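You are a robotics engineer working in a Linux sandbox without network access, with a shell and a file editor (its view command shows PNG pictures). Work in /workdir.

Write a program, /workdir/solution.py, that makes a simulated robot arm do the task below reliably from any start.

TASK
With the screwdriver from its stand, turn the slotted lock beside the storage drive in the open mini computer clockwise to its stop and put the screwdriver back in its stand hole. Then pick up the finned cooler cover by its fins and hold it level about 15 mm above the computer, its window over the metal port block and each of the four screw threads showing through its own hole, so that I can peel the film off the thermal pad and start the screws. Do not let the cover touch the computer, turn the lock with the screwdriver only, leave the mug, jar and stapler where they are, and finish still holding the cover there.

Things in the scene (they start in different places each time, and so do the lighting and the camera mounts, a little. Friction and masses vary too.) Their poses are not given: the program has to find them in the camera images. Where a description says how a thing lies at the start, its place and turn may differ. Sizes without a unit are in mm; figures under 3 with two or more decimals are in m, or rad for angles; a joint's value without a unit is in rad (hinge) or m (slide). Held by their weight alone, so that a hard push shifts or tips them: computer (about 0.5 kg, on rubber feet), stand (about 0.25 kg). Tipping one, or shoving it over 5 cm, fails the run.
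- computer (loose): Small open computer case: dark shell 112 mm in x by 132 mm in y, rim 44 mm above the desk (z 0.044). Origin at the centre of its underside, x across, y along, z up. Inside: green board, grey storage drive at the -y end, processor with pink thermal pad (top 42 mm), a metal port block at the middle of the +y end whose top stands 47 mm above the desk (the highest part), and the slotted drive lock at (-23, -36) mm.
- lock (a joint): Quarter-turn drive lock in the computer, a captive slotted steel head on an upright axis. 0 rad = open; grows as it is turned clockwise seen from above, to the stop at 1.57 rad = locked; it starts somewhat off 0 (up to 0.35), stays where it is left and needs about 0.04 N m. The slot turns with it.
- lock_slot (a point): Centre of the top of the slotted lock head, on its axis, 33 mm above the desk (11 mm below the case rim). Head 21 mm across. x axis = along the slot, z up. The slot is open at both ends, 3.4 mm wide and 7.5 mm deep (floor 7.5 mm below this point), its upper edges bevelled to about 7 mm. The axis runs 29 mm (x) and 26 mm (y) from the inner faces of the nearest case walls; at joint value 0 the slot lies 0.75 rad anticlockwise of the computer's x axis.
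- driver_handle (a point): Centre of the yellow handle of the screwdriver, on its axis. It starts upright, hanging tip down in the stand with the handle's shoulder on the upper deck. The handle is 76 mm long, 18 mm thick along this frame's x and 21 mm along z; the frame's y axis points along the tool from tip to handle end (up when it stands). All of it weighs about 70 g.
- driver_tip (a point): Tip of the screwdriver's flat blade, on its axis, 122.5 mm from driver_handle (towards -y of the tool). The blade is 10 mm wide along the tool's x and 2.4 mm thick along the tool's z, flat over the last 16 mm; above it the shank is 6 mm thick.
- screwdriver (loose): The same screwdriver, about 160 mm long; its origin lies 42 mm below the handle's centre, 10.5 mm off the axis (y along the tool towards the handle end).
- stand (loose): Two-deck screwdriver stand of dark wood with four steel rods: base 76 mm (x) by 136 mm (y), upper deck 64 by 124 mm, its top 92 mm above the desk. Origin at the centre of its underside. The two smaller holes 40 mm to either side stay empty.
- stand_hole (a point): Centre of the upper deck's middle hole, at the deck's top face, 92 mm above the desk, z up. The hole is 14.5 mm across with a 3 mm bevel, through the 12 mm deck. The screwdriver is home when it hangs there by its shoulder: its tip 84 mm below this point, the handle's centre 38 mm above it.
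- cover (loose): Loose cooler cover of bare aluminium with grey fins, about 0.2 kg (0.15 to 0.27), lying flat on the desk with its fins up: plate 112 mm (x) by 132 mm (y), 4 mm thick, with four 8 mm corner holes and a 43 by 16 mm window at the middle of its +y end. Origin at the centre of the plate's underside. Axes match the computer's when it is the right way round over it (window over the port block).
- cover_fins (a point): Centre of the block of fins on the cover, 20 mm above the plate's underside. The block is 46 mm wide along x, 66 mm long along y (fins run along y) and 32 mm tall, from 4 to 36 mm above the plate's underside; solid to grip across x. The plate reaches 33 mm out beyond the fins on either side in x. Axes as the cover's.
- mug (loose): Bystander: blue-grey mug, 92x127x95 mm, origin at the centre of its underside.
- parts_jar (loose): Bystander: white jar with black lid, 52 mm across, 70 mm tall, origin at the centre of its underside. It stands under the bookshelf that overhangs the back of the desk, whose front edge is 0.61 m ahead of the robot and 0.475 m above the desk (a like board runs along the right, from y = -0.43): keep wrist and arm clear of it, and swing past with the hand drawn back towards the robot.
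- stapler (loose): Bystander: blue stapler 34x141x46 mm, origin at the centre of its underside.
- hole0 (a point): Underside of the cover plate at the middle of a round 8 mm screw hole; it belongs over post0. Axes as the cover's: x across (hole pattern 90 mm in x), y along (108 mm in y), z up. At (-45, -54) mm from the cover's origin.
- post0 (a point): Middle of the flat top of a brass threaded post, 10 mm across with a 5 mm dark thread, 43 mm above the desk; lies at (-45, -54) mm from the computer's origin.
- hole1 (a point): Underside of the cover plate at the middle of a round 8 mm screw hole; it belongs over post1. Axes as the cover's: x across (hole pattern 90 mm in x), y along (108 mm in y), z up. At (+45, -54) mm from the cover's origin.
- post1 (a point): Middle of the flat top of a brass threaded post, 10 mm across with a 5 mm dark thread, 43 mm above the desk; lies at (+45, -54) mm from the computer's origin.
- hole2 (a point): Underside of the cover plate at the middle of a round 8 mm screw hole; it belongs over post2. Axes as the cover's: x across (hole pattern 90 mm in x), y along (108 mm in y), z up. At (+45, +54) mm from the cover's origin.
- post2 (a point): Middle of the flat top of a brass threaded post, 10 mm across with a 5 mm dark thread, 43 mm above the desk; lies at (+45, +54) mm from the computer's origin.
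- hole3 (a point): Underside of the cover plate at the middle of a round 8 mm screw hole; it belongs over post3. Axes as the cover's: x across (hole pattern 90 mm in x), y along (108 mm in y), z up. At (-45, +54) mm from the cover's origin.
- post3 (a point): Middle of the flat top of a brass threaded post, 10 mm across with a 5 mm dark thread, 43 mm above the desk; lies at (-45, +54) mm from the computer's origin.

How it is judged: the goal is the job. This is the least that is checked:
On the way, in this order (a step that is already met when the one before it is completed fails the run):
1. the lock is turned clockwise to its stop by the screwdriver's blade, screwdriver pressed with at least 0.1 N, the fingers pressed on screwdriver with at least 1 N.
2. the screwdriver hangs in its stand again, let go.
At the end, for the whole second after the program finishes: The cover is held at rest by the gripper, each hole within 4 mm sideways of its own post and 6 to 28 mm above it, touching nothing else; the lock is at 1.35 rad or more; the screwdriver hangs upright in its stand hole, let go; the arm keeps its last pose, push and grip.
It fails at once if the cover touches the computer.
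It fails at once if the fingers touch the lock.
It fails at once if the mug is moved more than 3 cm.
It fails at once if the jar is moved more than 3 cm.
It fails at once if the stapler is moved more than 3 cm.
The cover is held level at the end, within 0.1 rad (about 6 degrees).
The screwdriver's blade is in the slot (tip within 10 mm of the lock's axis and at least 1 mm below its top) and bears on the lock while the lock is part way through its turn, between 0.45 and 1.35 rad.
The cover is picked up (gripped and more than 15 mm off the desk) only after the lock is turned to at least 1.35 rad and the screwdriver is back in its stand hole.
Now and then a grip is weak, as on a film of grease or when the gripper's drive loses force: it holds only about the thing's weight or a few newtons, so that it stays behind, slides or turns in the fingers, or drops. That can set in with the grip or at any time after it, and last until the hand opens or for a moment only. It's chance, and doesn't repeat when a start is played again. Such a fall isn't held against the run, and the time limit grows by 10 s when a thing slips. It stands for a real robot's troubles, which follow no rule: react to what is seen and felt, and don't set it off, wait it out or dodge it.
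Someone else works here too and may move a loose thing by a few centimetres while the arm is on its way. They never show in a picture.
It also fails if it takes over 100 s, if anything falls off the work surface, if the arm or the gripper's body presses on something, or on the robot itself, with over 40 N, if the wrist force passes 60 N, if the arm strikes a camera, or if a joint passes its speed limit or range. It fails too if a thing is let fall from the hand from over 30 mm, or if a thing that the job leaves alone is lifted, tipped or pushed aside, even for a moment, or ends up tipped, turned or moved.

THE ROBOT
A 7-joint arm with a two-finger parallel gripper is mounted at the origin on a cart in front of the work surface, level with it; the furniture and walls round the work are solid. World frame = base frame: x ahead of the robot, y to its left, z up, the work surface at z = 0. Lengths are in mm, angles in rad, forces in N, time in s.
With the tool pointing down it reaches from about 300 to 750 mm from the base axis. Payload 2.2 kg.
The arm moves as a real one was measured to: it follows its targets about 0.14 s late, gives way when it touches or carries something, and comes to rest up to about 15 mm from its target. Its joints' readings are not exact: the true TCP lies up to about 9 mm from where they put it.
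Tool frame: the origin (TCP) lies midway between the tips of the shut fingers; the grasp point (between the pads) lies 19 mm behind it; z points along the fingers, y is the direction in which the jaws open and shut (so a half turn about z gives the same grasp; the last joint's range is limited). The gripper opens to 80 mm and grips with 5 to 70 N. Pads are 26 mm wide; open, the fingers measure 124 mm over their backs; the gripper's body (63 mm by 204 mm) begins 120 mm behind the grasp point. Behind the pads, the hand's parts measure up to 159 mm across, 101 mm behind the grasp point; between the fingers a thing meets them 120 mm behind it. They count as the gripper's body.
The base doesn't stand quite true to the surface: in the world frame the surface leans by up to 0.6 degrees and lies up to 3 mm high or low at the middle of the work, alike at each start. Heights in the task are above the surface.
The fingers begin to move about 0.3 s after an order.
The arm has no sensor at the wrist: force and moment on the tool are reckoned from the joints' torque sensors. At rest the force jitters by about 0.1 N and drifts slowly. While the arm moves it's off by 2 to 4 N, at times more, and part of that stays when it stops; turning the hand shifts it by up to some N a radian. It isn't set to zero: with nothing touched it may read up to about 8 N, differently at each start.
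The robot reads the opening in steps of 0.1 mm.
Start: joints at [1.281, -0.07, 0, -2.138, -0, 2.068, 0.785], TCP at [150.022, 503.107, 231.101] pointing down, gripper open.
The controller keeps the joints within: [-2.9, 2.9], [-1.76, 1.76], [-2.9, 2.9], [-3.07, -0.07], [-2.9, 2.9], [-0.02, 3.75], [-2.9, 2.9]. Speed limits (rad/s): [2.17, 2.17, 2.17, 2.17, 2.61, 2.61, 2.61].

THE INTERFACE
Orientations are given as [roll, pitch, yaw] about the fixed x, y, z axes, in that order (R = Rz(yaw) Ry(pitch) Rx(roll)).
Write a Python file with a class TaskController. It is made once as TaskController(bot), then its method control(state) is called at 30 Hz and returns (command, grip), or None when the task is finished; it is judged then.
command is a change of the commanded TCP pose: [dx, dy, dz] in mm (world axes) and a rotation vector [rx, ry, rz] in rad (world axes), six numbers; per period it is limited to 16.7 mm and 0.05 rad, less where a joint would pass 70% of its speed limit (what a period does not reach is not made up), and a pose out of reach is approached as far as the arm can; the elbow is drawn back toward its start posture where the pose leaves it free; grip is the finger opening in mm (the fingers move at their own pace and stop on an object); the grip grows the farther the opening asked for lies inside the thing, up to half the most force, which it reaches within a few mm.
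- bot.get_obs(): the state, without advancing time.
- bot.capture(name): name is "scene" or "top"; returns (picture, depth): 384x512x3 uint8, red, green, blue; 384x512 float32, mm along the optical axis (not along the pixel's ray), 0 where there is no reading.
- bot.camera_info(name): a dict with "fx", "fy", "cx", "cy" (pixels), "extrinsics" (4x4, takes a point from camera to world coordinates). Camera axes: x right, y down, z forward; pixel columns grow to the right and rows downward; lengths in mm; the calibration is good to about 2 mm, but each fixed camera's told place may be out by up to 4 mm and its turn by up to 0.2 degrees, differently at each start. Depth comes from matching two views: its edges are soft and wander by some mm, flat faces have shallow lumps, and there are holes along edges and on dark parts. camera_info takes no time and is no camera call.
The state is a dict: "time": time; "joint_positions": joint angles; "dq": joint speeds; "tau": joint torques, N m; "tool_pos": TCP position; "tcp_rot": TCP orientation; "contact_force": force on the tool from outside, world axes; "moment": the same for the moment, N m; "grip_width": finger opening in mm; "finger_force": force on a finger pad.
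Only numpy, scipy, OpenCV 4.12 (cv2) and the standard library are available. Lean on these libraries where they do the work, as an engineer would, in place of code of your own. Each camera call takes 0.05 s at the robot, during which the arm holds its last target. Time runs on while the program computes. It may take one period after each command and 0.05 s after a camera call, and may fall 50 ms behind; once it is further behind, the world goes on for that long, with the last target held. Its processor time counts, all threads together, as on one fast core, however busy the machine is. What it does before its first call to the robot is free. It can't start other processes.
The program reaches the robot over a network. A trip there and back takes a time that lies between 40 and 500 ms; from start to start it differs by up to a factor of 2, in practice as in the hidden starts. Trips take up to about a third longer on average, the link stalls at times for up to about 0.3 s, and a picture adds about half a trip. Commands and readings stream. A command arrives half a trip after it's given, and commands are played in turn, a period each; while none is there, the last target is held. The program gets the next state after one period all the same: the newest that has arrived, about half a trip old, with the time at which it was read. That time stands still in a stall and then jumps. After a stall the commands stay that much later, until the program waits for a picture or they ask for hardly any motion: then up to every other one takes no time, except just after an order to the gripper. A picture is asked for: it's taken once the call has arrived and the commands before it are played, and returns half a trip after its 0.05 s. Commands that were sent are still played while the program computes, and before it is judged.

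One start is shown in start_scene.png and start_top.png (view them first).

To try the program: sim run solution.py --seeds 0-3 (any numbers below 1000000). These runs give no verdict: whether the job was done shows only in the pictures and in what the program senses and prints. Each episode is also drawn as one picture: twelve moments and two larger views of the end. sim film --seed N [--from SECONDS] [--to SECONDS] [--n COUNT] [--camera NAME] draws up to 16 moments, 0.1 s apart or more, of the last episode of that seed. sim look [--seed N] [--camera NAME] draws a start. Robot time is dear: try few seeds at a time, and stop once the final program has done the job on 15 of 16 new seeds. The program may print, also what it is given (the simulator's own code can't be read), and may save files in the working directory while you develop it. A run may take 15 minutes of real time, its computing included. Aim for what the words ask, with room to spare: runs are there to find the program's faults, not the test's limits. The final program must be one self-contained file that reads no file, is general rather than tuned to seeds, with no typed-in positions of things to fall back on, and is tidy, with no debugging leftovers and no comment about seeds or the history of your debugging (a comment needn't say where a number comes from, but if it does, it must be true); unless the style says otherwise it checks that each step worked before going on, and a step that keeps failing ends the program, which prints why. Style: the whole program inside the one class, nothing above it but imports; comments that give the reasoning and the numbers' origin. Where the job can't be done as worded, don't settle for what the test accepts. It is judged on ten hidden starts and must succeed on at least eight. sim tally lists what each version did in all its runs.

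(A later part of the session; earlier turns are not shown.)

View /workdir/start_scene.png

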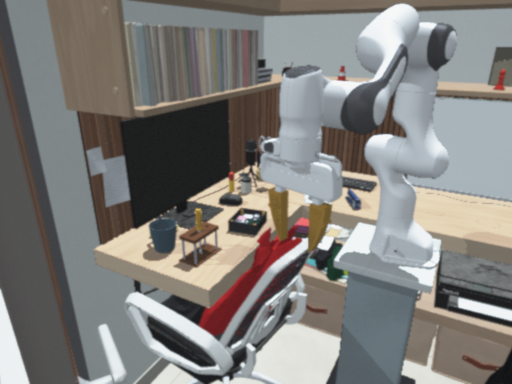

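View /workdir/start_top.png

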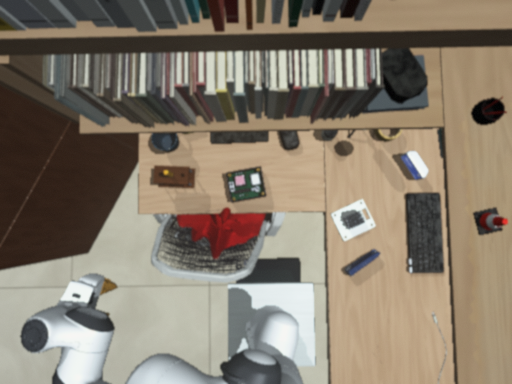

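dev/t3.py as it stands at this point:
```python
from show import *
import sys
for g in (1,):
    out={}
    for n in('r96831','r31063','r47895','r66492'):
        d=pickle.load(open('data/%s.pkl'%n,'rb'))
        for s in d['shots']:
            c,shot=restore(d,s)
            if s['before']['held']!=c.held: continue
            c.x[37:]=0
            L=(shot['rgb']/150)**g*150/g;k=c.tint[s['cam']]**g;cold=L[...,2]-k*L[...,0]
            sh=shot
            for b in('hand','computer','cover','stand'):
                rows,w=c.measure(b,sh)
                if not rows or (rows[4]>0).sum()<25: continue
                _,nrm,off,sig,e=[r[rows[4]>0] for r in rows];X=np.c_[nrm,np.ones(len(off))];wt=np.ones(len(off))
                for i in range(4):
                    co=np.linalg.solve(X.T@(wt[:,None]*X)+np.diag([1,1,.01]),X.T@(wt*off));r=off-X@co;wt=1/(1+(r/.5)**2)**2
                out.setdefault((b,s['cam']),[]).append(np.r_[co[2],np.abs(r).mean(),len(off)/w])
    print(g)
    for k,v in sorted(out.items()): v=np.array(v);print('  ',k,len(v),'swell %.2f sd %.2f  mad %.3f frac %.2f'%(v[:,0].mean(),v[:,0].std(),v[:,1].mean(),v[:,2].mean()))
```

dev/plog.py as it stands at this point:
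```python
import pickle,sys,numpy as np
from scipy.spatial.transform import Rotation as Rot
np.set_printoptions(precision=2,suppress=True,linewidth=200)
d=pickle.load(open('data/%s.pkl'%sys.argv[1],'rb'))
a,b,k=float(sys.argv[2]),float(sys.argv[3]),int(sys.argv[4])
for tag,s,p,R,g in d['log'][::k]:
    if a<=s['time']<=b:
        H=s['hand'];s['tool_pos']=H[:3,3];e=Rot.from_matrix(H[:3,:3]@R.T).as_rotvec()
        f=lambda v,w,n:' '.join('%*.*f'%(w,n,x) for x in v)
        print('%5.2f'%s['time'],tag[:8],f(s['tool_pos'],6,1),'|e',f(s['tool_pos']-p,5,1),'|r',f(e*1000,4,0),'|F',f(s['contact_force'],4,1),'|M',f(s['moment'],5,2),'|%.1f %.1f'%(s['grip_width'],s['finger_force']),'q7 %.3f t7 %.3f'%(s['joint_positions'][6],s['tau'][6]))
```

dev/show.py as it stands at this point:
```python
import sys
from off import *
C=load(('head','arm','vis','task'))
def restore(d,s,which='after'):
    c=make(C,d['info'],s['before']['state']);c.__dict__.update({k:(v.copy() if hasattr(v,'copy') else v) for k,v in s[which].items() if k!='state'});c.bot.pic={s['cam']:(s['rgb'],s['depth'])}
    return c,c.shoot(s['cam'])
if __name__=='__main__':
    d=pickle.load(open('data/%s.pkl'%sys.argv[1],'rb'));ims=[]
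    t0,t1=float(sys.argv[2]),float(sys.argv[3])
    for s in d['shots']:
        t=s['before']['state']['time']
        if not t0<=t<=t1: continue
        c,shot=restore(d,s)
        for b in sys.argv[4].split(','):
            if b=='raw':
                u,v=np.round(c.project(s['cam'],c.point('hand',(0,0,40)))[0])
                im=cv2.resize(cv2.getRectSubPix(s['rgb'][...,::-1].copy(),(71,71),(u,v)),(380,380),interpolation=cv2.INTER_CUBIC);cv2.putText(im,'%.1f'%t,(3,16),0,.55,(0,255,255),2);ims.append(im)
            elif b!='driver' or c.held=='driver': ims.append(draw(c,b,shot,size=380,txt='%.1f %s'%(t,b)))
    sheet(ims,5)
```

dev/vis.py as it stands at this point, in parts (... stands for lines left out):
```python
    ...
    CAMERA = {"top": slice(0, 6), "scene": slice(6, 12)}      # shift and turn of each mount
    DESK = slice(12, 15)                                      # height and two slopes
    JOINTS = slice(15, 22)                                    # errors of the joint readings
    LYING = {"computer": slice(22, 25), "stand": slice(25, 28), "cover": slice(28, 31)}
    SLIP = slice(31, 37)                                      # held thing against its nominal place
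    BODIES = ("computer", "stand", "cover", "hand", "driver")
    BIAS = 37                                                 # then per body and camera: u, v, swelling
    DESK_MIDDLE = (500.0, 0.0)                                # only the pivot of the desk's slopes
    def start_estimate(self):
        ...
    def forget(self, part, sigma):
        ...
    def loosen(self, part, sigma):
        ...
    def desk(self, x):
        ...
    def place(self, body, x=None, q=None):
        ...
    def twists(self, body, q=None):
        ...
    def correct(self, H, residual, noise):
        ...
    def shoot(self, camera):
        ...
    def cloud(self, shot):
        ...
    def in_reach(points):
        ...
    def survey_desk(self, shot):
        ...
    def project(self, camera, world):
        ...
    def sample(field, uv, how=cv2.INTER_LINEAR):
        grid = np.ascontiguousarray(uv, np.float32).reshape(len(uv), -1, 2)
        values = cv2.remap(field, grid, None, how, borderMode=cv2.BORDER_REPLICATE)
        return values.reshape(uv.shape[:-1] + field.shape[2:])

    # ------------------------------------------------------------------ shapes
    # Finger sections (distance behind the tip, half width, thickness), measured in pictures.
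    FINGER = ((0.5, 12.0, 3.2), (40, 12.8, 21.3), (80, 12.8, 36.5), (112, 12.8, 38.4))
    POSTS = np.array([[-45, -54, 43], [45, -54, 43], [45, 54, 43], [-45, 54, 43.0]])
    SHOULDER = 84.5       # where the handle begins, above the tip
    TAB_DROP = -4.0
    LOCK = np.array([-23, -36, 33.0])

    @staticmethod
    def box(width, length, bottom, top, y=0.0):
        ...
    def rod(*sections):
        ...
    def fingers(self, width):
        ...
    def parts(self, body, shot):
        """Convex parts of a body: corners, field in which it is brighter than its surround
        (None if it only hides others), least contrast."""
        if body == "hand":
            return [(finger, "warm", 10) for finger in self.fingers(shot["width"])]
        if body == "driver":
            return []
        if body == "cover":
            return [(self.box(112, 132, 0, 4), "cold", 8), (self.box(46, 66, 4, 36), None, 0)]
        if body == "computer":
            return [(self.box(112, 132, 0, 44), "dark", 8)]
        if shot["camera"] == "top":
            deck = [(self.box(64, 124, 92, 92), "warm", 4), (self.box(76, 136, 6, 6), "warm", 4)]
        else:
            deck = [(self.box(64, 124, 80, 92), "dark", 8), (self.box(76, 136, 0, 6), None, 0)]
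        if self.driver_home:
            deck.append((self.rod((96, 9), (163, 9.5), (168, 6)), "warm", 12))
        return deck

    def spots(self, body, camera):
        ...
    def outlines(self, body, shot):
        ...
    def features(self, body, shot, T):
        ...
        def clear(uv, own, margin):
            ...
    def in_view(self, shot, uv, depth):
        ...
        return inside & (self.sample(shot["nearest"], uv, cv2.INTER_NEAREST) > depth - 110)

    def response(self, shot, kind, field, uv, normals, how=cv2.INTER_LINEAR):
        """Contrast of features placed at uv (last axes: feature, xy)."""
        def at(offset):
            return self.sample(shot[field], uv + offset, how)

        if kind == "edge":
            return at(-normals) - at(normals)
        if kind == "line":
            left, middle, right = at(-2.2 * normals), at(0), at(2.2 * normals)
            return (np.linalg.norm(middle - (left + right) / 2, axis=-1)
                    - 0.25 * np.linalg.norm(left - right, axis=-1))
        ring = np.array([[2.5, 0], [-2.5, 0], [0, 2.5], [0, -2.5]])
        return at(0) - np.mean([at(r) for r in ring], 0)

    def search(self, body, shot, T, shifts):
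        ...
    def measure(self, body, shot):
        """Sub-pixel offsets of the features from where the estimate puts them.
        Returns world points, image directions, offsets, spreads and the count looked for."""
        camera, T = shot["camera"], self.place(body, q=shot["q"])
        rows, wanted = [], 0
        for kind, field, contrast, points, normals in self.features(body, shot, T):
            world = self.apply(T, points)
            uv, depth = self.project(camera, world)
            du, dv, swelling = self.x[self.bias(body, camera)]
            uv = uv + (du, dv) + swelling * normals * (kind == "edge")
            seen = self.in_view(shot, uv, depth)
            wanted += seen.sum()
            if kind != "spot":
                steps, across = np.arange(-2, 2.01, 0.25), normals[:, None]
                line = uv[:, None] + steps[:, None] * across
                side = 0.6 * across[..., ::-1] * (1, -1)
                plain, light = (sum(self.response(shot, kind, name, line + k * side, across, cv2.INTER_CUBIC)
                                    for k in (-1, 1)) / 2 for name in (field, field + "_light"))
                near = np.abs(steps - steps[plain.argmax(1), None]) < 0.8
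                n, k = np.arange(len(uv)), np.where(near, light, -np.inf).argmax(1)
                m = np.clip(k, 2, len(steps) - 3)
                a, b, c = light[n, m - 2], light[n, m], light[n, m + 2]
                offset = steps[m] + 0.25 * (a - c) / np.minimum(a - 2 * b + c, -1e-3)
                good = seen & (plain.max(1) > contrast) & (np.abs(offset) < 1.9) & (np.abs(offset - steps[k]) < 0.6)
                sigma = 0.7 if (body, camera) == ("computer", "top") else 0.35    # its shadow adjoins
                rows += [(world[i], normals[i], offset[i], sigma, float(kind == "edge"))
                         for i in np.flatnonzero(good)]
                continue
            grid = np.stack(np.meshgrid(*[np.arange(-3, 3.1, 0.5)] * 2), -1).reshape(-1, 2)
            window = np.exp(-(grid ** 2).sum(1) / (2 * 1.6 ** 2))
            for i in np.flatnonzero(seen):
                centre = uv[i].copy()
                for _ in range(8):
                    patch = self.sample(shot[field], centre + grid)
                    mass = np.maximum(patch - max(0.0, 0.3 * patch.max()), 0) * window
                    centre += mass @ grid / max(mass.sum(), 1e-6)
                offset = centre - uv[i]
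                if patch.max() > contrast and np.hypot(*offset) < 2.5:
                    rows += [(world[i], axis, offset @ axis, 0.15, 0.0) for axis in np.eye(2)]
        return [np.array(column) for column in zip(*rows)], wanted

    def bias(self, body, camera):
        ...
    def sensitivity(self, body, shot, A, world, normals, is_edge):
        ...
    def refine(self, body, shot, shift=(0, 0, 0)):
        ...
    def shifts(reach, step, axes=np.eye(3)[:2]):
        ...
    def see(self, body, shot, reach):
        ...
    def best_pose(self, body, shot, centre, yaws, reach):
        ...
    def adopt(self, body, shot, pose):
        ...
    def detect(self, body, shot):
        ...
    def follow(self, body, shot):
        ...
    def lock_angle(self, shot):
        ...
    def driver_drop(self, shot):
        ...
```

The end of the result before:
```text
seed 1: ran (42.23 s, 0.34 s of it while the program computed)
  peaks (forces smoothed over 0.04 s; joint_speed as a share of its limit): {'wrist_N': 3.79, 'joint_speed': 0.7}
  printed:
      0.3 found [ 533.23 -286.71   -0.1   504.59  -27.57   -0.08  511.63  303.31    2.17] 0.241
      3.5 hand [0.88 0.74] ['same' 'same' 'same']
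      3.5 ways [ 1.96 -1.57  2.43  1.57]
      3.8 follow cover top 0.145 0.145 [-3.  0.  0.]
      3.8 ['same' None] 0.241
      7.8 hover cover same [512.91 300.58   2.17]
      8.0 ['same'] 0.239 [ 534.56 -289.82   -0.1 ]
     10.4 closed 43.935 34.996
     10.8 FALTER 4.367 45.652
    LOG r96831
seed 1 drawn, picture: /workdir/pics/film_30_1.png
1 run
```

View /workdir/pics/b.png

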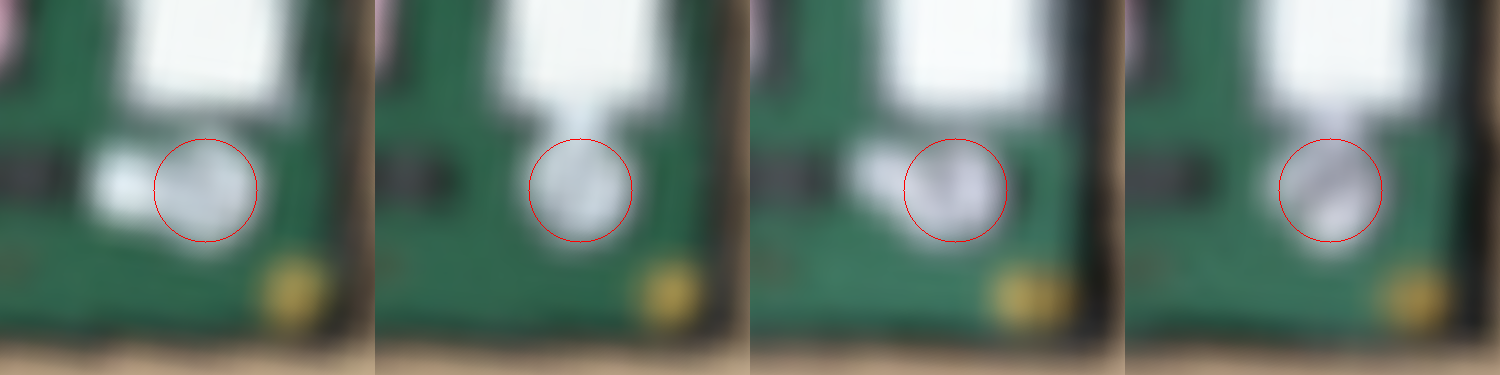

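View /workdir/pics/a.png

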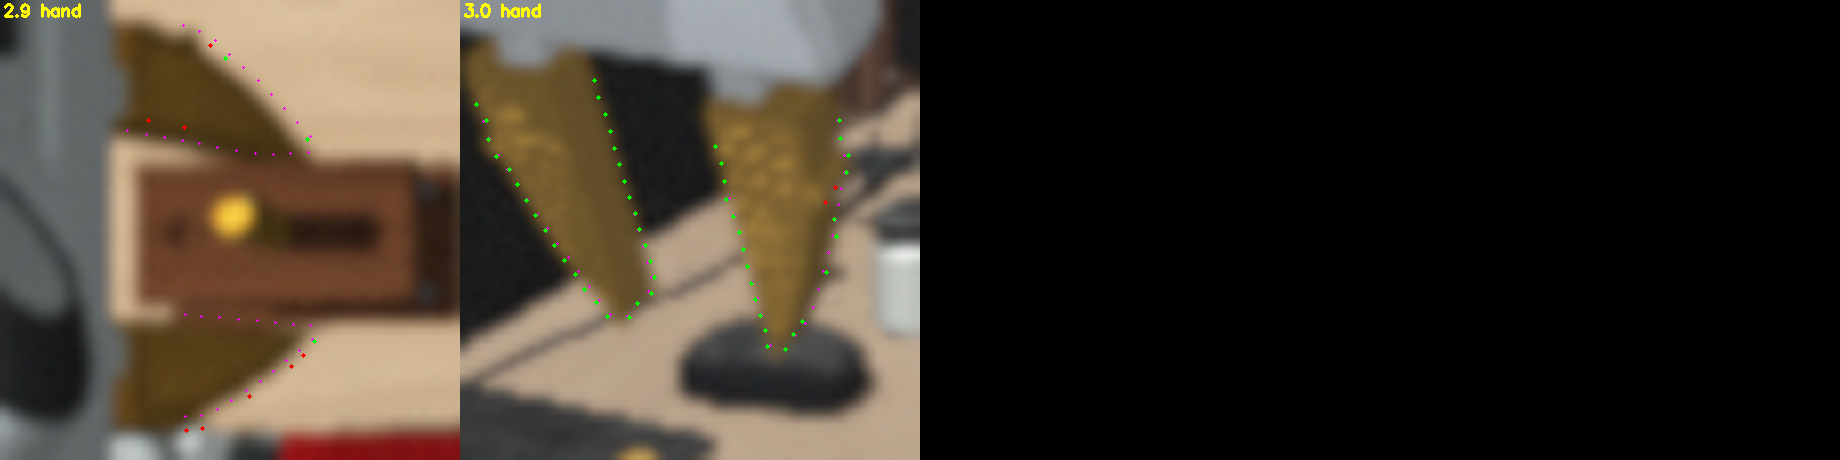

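```bash
cd /workdir; python3 - <<'E'
def rep(a,b):
    global s
    assert a in s,a
    s=s.replace(a,b)
s=open('dev/vis.py').read()
rep("""        if kind == "edge":
            return at(-normals) - at(normals)
""","""        if kind == "edge":
            step = at(-normals) - at(normals)
            return np.linalg.norm(step, axis=-1) if shot[field].ndim == 3 else step
""")
rep("""for name in (field, field + "_light"))
                near = np.abs(steps - steps[plain.argmax(1), None]) < 0.8
""","""for name in (field, fine))
                near = np.abs(steps - steps[plain.argmax(1), None]) < 1.3
""")
rep("""                plain, light = (""","""                # Warm things can be darker or lighter than their surround: use any change of colour.
                fine = "rgb_light" if field == "warm" else field + "_light"
                plain, light = (""")
rep('(finger, "warm", 10)','(finger, "warm", 7)')
open('dev/vis.py','w').write(s)
E
python3 dev/t3.py; python3 dev/t2.py | sed -n '6,40p'; python3 dev/plog.py cal1 10.2 14 2 | cut -c1-40,110-140; python3 dev/show.py cal1 10 100 cover
```

View /workdir/pics/a.png

```text
1
   ('computer', 'scene') 29 swell 0.07 sd 0.15  mad 0.168 frac 0.96
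   ('computer', 'top') 25 swell 0.51 sd 0.26  mad 0.231 frac 0.91
   ('cover', 'scene') 10 swell 0.14 sd 0.07  mad 0.093 frac 0.98
   ('cover', 'top') 11 swell 0.30 sd 0.12  mad 0.090 frac 0.99
   ('hand', 'scene') 15 swell 0.05 sd 0.07  mad 0.258 frac 0.91
   ('hand', 'top') 4 swell 0.03 sd 0.21  mad 0.199 frac 0.84
   ('stand', 'scene') 32 swell -0.05 sd 0.04  mad 0.234 frac 0.91
   ('stand', 'top') 25 swell 0.02 sd 0.04  mad 0.100 frac 0.73
[  0.85  12.7    2.87  40.    12.62  21.61  80.    12.03  36.56 112.    11.92  38.72]
start scene 67/84 [ 0.03 -0.21  0.05] rms 0.24
start top 12/16 [-0.22 -0.16  0.12] rms 0.24
hover scene 56/64 [0.02 0.05 0.  ] rms 0.23
hover top 9/10 [-0.02 -0.09  0.03] rms 0.07
yaw0 scene 61/63 [ 0.01  0.03 -0.05] rms 0.22
yaw90 scene 54/64 [-0.05 -0.14  0.  ] rms 0.23
yaw90 top 9/9 [-0.04 -0.12  0.04] rms 0.09
t- scene 49/60 [-0.01  0.04 -0.01] rms 0.13
t- top 35/41 [ 0.16  0.01 -0.04] rms 0.24
shut scene 24/25 [ 0.01 -0.01  0.01] rms 0.19
shut top 13/20 [-0.5   0.03  0.25] rms 0.28
c0 scene 21/22 [ 0.08 -0.15  0.03] rms 0.25
c+ scene 23/24 [-0.   -0.55  0.2 ] rms 0.28
c- scene 17/20 [-0.01  0.03  0.02] rms 0.16
r0 scene 17/18 [-0.05 -0.12  0.07] rms 0.34
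p0 scene 33/38 [-0.06 -0.09  0.05] rms 0.22
p0 top 22/27 [-0.07  0.17  0.02] rms 0.20
p1 scene 47/60 [-0.02  0.15 -0.03] rms 0.28
p2 scene 30/35 [ 0.2  -0.01 -0.06] rms 0.35
p3 scene 42/49 [-0.05 -0.06  0.06] rms 0.23
p3 top 21/35 [-0.09  0.06  0.05] rms 0.25
p4 scene 26/28 [ 0.06 -0.04  0.15] rms 0.22
p4 top 24/24 [-0.03  0.07  0.13] rms 0.23
p5 scene 36/48 [0.03 0.03 0.08] rms 0.25
p6 scene 40/43 [ 0.08 -0.12 -0.09] rms 0.24
p6 top 8/8 [-0.09  0.14  0.11] rms 0.15
p7 scene 40/43 [-0.05  0.07 -0.01] rms 0.27
p8 scene 31/36 [-0.07 -0.08 -0.02] rms 0.22
p8 top 12/14 [-0.22 -0.11  0.09] rms 0.20
[ 2.56 -3.61  3.23 -7.33  6.07 -2.28  2.44] [-1.83  0.26 -3.61 -1.02  1.35  1.07  2.91 -0.5  -0.8  -2.24 -3.04  1.01] [-0.08 -0.05  0.17  0.09 -0.04  0.06]
10.23 free  512.6  300.4   12.2 |e  -0.2 |50.2 0.0 q7 0.702 t7 0.295
10.31 free  512.8  300.2   12.2 |e  -0.0 |43.9 35.0 q7 0.702 t7 0.237
10.36 free  512.8  300.2   12.2 |e   0.0 |43.9 35.0 q7 0.703 t7 0.283
10.83 free  512.8  300.2   12.2 |e   0.0 |45.7 4.4 q7 0.704 t7 0.218
10.89 free  512.8  300.2   12.2 |e   0.0 |45.7 4.4 q7 0.704 t7 0.266
10.97 free  513.0  300.3   12.3 |e   0.1 |45.7 4.4 q7 0.704 t7 0.312
11.03 free  513.5  300.7   12.8 |e   0.7 |45.7 4.4 q7 0.704 t7 0.289
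11.11 free  513.9  301.0   13.7 |e   1.1 |45.7 4.4 q7 0.704 t7 0.344
11.16 free  513.7  300.9   15.4 |e   0.9 |45.7 4.4 q7 0.704 t7 0.295
11.22 free  513.8  300.9   19.8 |e   1.0 |45.6 4.4 q7 0.705 t7 0.116
11.31 free  515.0  301.7   29.3 |e   2.1 |44.8 4.3 q7 0.706 t7 0.237
11.38 free  516.2  302.5   39.7 |e   3.4 |36.5 0.0 q7 0.707 t7 0.268
11.43 free  517.2  303.2   50.5 |e   4.4 |24.7 0.0 q7 0.708 t7 0.232
11.49 free  517.9  303.6   62.4 |e   5.1 |13.1 0.0 q7 0.709 t7 0.235
11.57 free  518.3  303.9   78.6 |e   5.5 |2.8 0.0 q7 0.710 t7 0.198
11.63 free  518.3  303.8   93.2 |e   5.5 |0.7 0.0 q7 0.711 t7 0.323
11.71 free  517.9  303.6  109.5 |e   5.1 |0.5 0.0 q7 0.713 t7 0.210
11.78 free  517.5  303.3  123.5 |e   4.6 |0.5 0.0 q7 0.713 t7 0.208
11.84 free  517.0  302.9  136.8 |e   4.2 |0.5 0.0 q7 0.714 t7 0.053
11.91 free  516.5  302.5  149.3 |e   3.7 |0.5 0.0 q7 0.715 t7 0.255
11.97 free  516.1  302.2  160.8 |e   3.3 |0.5 0.0 q7 0.716 t7 0.294
12.04 free  515.8  301.9  171.3 |e   3.0 |0.5 0.0 q7 0.716 t7 0.238
12.09 free  515.6  301.7  178.5 |e   2.8 |0.5 0.0 q7 0.717 t7 0.265
12.18 free  515.4  301.5  189.0 |e   2.6 |0.5 0.0 q7 0.717 t7 0.350
12.24 free  515.3  301.4  196.1 |e   2.4 |0.5 0.0 q7 0.718 t7 0.345
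12.29 free  515.2  301.3  200.6 |e   2.4 |0.5 0.0 q7 0.718 t7 0.300
12.35 free  515.2  301.3  205.1 |e   2.4 |0.5 0.0 q7 0.718 t7 0.208
12.44 free  515.2  301.2  210.4 |e   2.4 |0.5 0.0 q7 0.719 t7 0.248
12.50 free  515.3  301.2  212.8 |e   2.5 |0.5 0.0 q7 0.719 t7 0.351
12.57 free  515.4  301.3  214.8 |e   2.6 |0.5 0.0 q7 0.719 t7 0.358
12.63 free  515.4  301.3  215.7 |e   3.0 |0.5 0.0 q7 0.719 t7 0.143
12.69 free  515.4  301.3  216.1 |e   3.6 |0.5 0.0 q7 0.719 t7 -0.121
12.77 free  515.1  301.2  216.1 |e   4.3 |0.5 0.0 q7 0.719 t7 -0.443
12.84 free  514.5  301.2  216.0 |e   4.8 |0.5 0.0 q7 0.709 t7 -0.622
12.89 free  514.2  301.7  215.7 |e   5.6 |0.5 0.0 q7 0.690 t7 -0.672
12.97 free  513.4  302.6  214.9 |e   6.0 |0.5 0.0 q7 0.645 t7 -0.621
13.03 free  512.3  303.9  213.6 |e   6.1 |0.5 0.0 q7 0.589 t7 -0.648
13.11 free  511.3  306.5  212.3 |e   6.2 |0.5 0.0 q7 0.512 t7 -0.568
13.17 free  510.4  309.0  211.2 |e   6.4 |0.5 0.0 q7 0.446 t7 -0.507
13.22 free  509.4  311.5  210.2 |e   6.3 |0.5 0.0 q7 0.376 t7 -0.415
13.31 free  507.7  315.1  208.7 |e   5.5 |0.5 0.0 q7 0.275 t7 -0.428
13.38 free  506.3  317.7  207.5 |e   4.8 |0.5 0.0 q7 0.195 t7 -0.466
13.43 free  505.4  319.6  206.7 |e   4.4 |0.5 0.0 q7 0.138 t7 -0.388
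13.51 free  504.0  322.3  205.5 |e   3.4 |0.5 0.0 q7 0.052 t7 -0.421
13.57 free  503.0  324.2  204.6 |e   2.7 |0.5 0.0 q7 -0.009 t7 -0.366
13.64 free  502.2  325.8  203.9 |e   2.1 |0.5 0.0 q7 -0.061 t7 -0.419
13.71 free  501.4  327.4  203.3 |e   1.4 |0.5 0.0 q7 -0.103 t7 -0.364
13.78 free  500.2  329.6  202.9 |e   0.2 |0.5 0.0 q7 -0.135 t7 -0.581
13.84 free  498.4  332.7  202.6 |e  -1.6 |0.5 0.0 q7 -0.156 t7 -0.315
13.91 free  497.0  334.9  202.4 |e  -3.0 |0.5 0.0 q7 -0.168 t7 -0.367
13.97 free  496.6  335.7  202.3 |e  -3.4 |0.5 0.0 q7 -0.174 t7 -0.387
```

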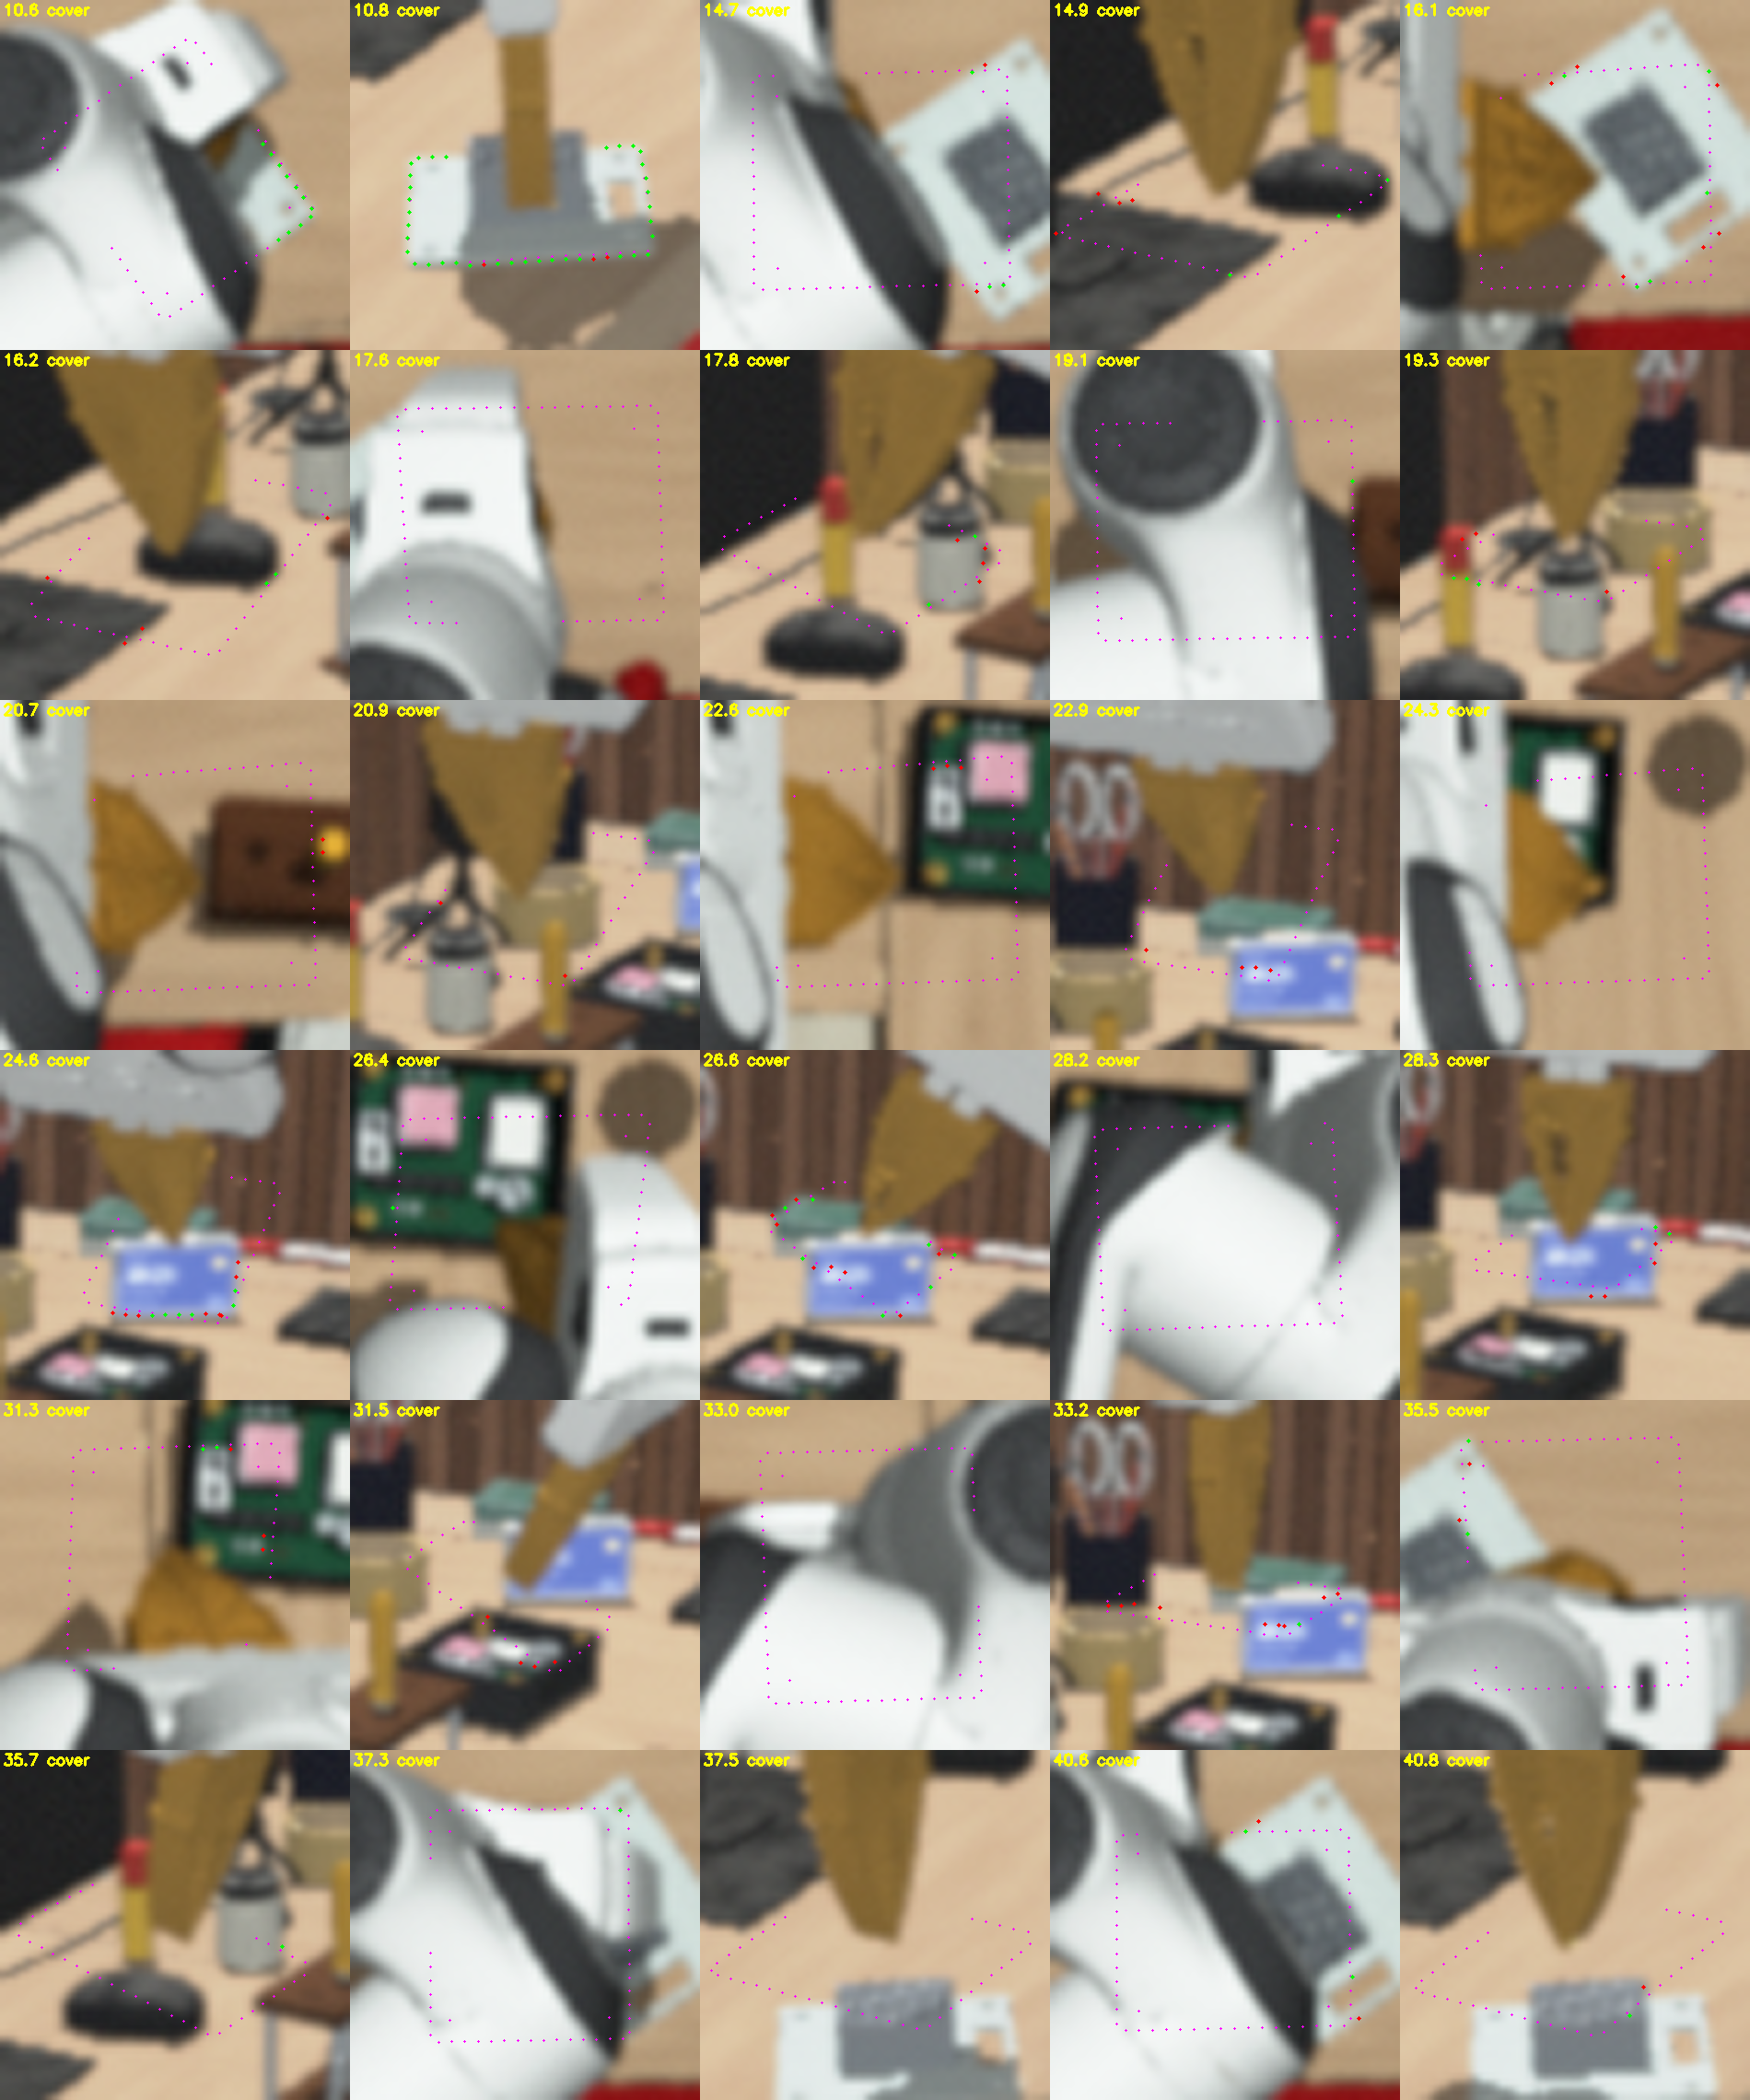

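```bash
cd /workdir; python3 - <<'E'
def rep(a,b):
    global s
    assert a in s,a
    s=s.replace(a,b)
s=open('dev/vis.py').read()
rep("""                    mass = np""","""                    patch -= np.median(patch) if body == "cover" else 0
                    mass = np""")
rep("FINGER = ((0.5, 12.0, 3.2), (40, 12.8, 21.3), (80, 12.8, 36.5), (112, 12.8, 38.4))","FINGER = ((0.7, 12.7, 2.9), (40, 12.6, 21.6), (80, 12.2, 36.6), (112, 12.2, 38.7))")
open('dev/vis.py','w').write(s)
E
sed -n '/^    def run(self):$/,$p' dev/e6.py | awk '/def run/{n++} n>=2' | sed '/^import pickle as/,$d' > dev/e6tail.txt; cat dev/head.py dev/arm.py dev/vis.py dev/task.py dev/e6tail.txt dev/dbg.py > dev/e6.py; sim run dev/e6.py --seeds 1; cp data/r96831.pkl data/cal2.pkl
cat > dev/t5.py <<'E'
from show import *
d=pickle.load(open('data/cal2.pkl','rb'))
S=[s for s in d['shots'] if s['before']['held']=='cover']
c,_=restore(d,S[0],'before');shots=[]
for s in S:
    c.bot.pic={s['cam']:(s['rgb'],s['depth'])};c.bot.obs=s['before']['state'];shots.append(c.shoot(s['cam']))
def report(b):
  for s in shots:
    rows,w=c.measure(b,s)
    if not rows or len(rows[0])<8: continue
    _,nrm,off,sig,e=rows;X=nrm;wt=1/sig**2
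    for i in range(4):
        co=np.linalg.solve(X.T@(wt[:,None]*X)+np.eye(2),X.T@(wt*off));r=off-X@co;wt=1/sig**2/(1+(r/.5)**2)**2
    print(b,s['camera'],c.place('hand',q=s['q'])[:3,3].round(),'%d/%d'%(len(off),w),co,'mad %.2f'%abs(r).mean())
print('before');report('cover');x0=c.x.copy()
for s in shots: c.see('cover',s,6)
print('after',c.x[15:22]*1000,x0[15:22]*1000,c.x[31:37]);report('cover');report('hand')
sheet([draw(c,'cover',s,size=320) for s in shots],6)
E
python3 dev/t5.py
```

View /workdir/pics/a.png

```text
seed 1: ran (42.43 s, 0.38 s of it while the program computed)
  peaks (forces smoothed over 0.04 s; joint_speed as a share of its limit): {'wrist_N': 4.38, 'joint_speed': 0.7}
  printed:
      0.3 found [ 533.41 -286.89   -0.1   504.08  -27.18   -0.07  511.59  303.1     2.17] 0.245
      3.5 hand [0.78 0.97] ['same' 'same' 'same']
      3.5 ways [ 1.95 -1.57  2.43  1.57]
      3.8 follow cover top 0.128 0.128 [ 0. -3.  0.]
      3.8 ['same' None] 0.244
      7.9 hover cover same [513.71 297.98   2.17]
      8.1 ['same'] 0.239 [ 535.69 -292.56   -0.1 ]
     10.5 closed 43.935 34.997
    LOG r96831
seed 1 drawn, picture: /workdir/pics/film_31_1.png
1 run
before
cover top [514. 298.  12.] 10/11 [ 0.14 -0.26] mad 0.05
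cover scene [514. 298.  12.] 38/38 [-0.04  0.16] mad 0.18
cover top [497. 334. 200.] 30/30 [-0.07  0.09] mad 0.12
cover scene [497. 334. 200.] 39/40 [-0.05  0.48] mad 0.19
cover top [481. 299. 200.] 42/44 [-0.05  0.12] mad 0.20
cover scene [481. 300. 200.] 41/41 [0.01 0.34] mad 0.29
cover top [499. 199. 220.] 36/34 [ 0.05 -0.09] mad 0.14
cover scene [500. 198. 219.] 34/35 [-0.02  0.03] mad 0.21
cover top [501. 102. 220.] 10/11 [-0.26  0.18] mad 0.12
cover scene [501. 101. 220.] 29/32 [-0.39  0.33] mad 0.16
cover top [483.  50. 221.] 38/38 [-0.43  0.  ] mad 0.16
cover scene [483.  50. 221.] 33/35 [-0.07  0.08] mad 0.15
cover top [ 481. -169.  221.] 38/40 [-0.58 -0.15] mad 0.13
cover scene [ 481. -169.  221.] 25/32 [-0.2   0.07] mad 0.11
cover top [ 482. -299.  152.] 33/37 [-0.61 -0.11] mad 0.15
cover scene [ 481. -299.  151.] 30/30 [-0.1   0.02] mad 0.25
cover top [ 482. -296.  152.] 31/36 [-0.12  0.23] mad 0.23
cover scene [ 482. -296.  152.] 16/24 [-0.16 -0.2 ] mad 0.31
cover scene [ 499. -300.  131.] 14/24 [-0.24  0.16] mad 0.43
cover top [ 481. -198.  130.] 37/39 [-0.27 -0.35] mad 0.13
cover scene [ 481. -198.  129.] 28/30 [-0.37 -0.29] mad 0.24
cover top [ 480. -144.  196.] 10/9 [-0.9  -0.25] mad 0.08
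cover scene [ 480. -145.  197.] 17/29 [-0.34  0.03] mad 0.22
cover top [498. 201. 198.] 37/35 [ 0.02 -0.16] mad 0.09
cover scene [498. 201. 198.] 38/38 [ 0.07 -0.17] mad 0.17
cover scene [502. 333.  91.] 40/40 [-0.    0.15] mad 0.20
cover top [500. 332.  89.] 23/24 [ 0.2  -0.03] mad 0.14
cover scene [500. 332.  89.] 38/39 [-0.04  0.35] mad 0.15
after [ 4.62  0.2   2.75 -7.03  6.83 -0.25  1.88] [ 3.04 -1.23  3.79 -5.14  5.32 -1.47  0.87] [ 0.72 -0.22  0.7  -0.    0.   -0.  ]
cover top [512. 298.  11.] 10/11 [ 0.08 -0.11] mad 0.05
cover scene [512. 298.  11.] 39/39 [0.01 0.06] mad 0.17
cover top [496. 334. 198.] 30/30 [-0.    0.04] mad 0.12
cover scene [496. 334. 198.] 40/40 [0.01 0.13] mad 0.17
cover top [480. 299. 199.] 43/45 [-0.02  0.08] mad 0.19
cover scene [480. 300. 199.] 39/41 [ 0.04 -0.02] mad 0.20
cover top [498. 199. 219.] 36/34 [ 0.2  -0.09] mad 0.13
cover scene [499. 198. 218.] 34/35 [ 0.06 -0.2 ] mad 0.21
cover top [500. 102. 218.] 10/11 [-0.02  0.12] mad 0.08
cover scene [500. 101. 219.] 29/32 [-0.26  0.18] mad 0.15
cover top [482.  51. 219.] 38/38 [-0.19  0.01] mad 0.15
cover scene [482.  50. 219.] 33/35 [ 0.03 -0.13] mad 0.16
cover top [ 481. -169.  219.] 40/40 [-0.17 -0.07] mad 0.19
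cover scene [ 480. -169.  219.] 25/32 [-0.04 -0.08] mad 0.13
cover top [ 481. -298.  150.] 33/37 [-0.14 -0.01] mad 0.12
cover scene [ 481. -298.  150.] 30/30 [ 0.05 -0.05] mad 0.25
cover top [ 481. -296.  150.] 31/36 [0.15 0.29] mad 0.21
cover scene [ 481. -296.  150.] 16/24 [ 0.03 -0.19] mad 0.32
cover scene [ 499. -299.  130.] 14/24 [-0.09  0.19] mad 0.42
cover top [ 480. -198.  128.] 37/39 [-0.16 -0.16] mad 0.11
cover scene [ 480. -197.  128.] 28/30 [-0.15 -0.19] mad 0.27
cover top [ 479. -143.  195.] 11/10 [-0.64  0.05] mad 0.09
cover scene [ 479. -144.  195.] 18/29 [0.05 0.02] mad 0.29
cover top [497. 201. 196.] 38/36 [0.01 0.04] mad 0.08
cover scene [497. 202. 197.] 38/38 [ 0.33 -0.26] mad 0.18
cover scene [501. 333.  89.] 40/40 [ 0.05 -0.01] mad 0.21
cover top [498. 332.  87.] 22/23 [ 0.23 -0.13] mad 0.14
cover scene [499. 332.  87.] 38/39 [-0.07  0.05] mad 0.12
hand scene [496. 334. 198.] 36/43 [ 0.19 -0.16] mad 0.21
hand scene [480. 300. 199.] 30/32 [ 0.23 -0.05] mad 0.23
hand scene [499. 198. 218.] 38/39 [ 0.15 -0.66] mad 0.26
hand scene [500. 101. 219.] 41/43 [0.13 0.04] mad 0.24
hand scene [482.  50. 219.] 23/23 [-0.26 -0.86] mad 0.30
hand scene [ 480. -169.  219.] 12/14 [-0.02  0.35] mad 0.35
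hand scene [ 481. -298.  150.] 9/9 [0.18 0.04] mad 0.26
hand scene [ 481. -296.  150.] 27/27 [-0.18 -0.12] mad 0.35
hand scene [ 499. -299.  130.] 30/31 [-0.18 -0.89] mad 0.29
hand scene [ 480. -197.  128.] 11/12 [-0.04 -0.2 ] mad 0.29
hand scene [ 479. -144.  195.] 17/19 [-0.39 -0.71] mad 0.51
hand scene [497. 202. 197.] 16/19 [-0.15  0.61] mad 0.46
hand scene [501. 333.  89.] 22/22 [0.   0.56] mad 0.14
hand scene [499. 332.  87.] 38/39 [0.01 0.24] mad 0.31
```

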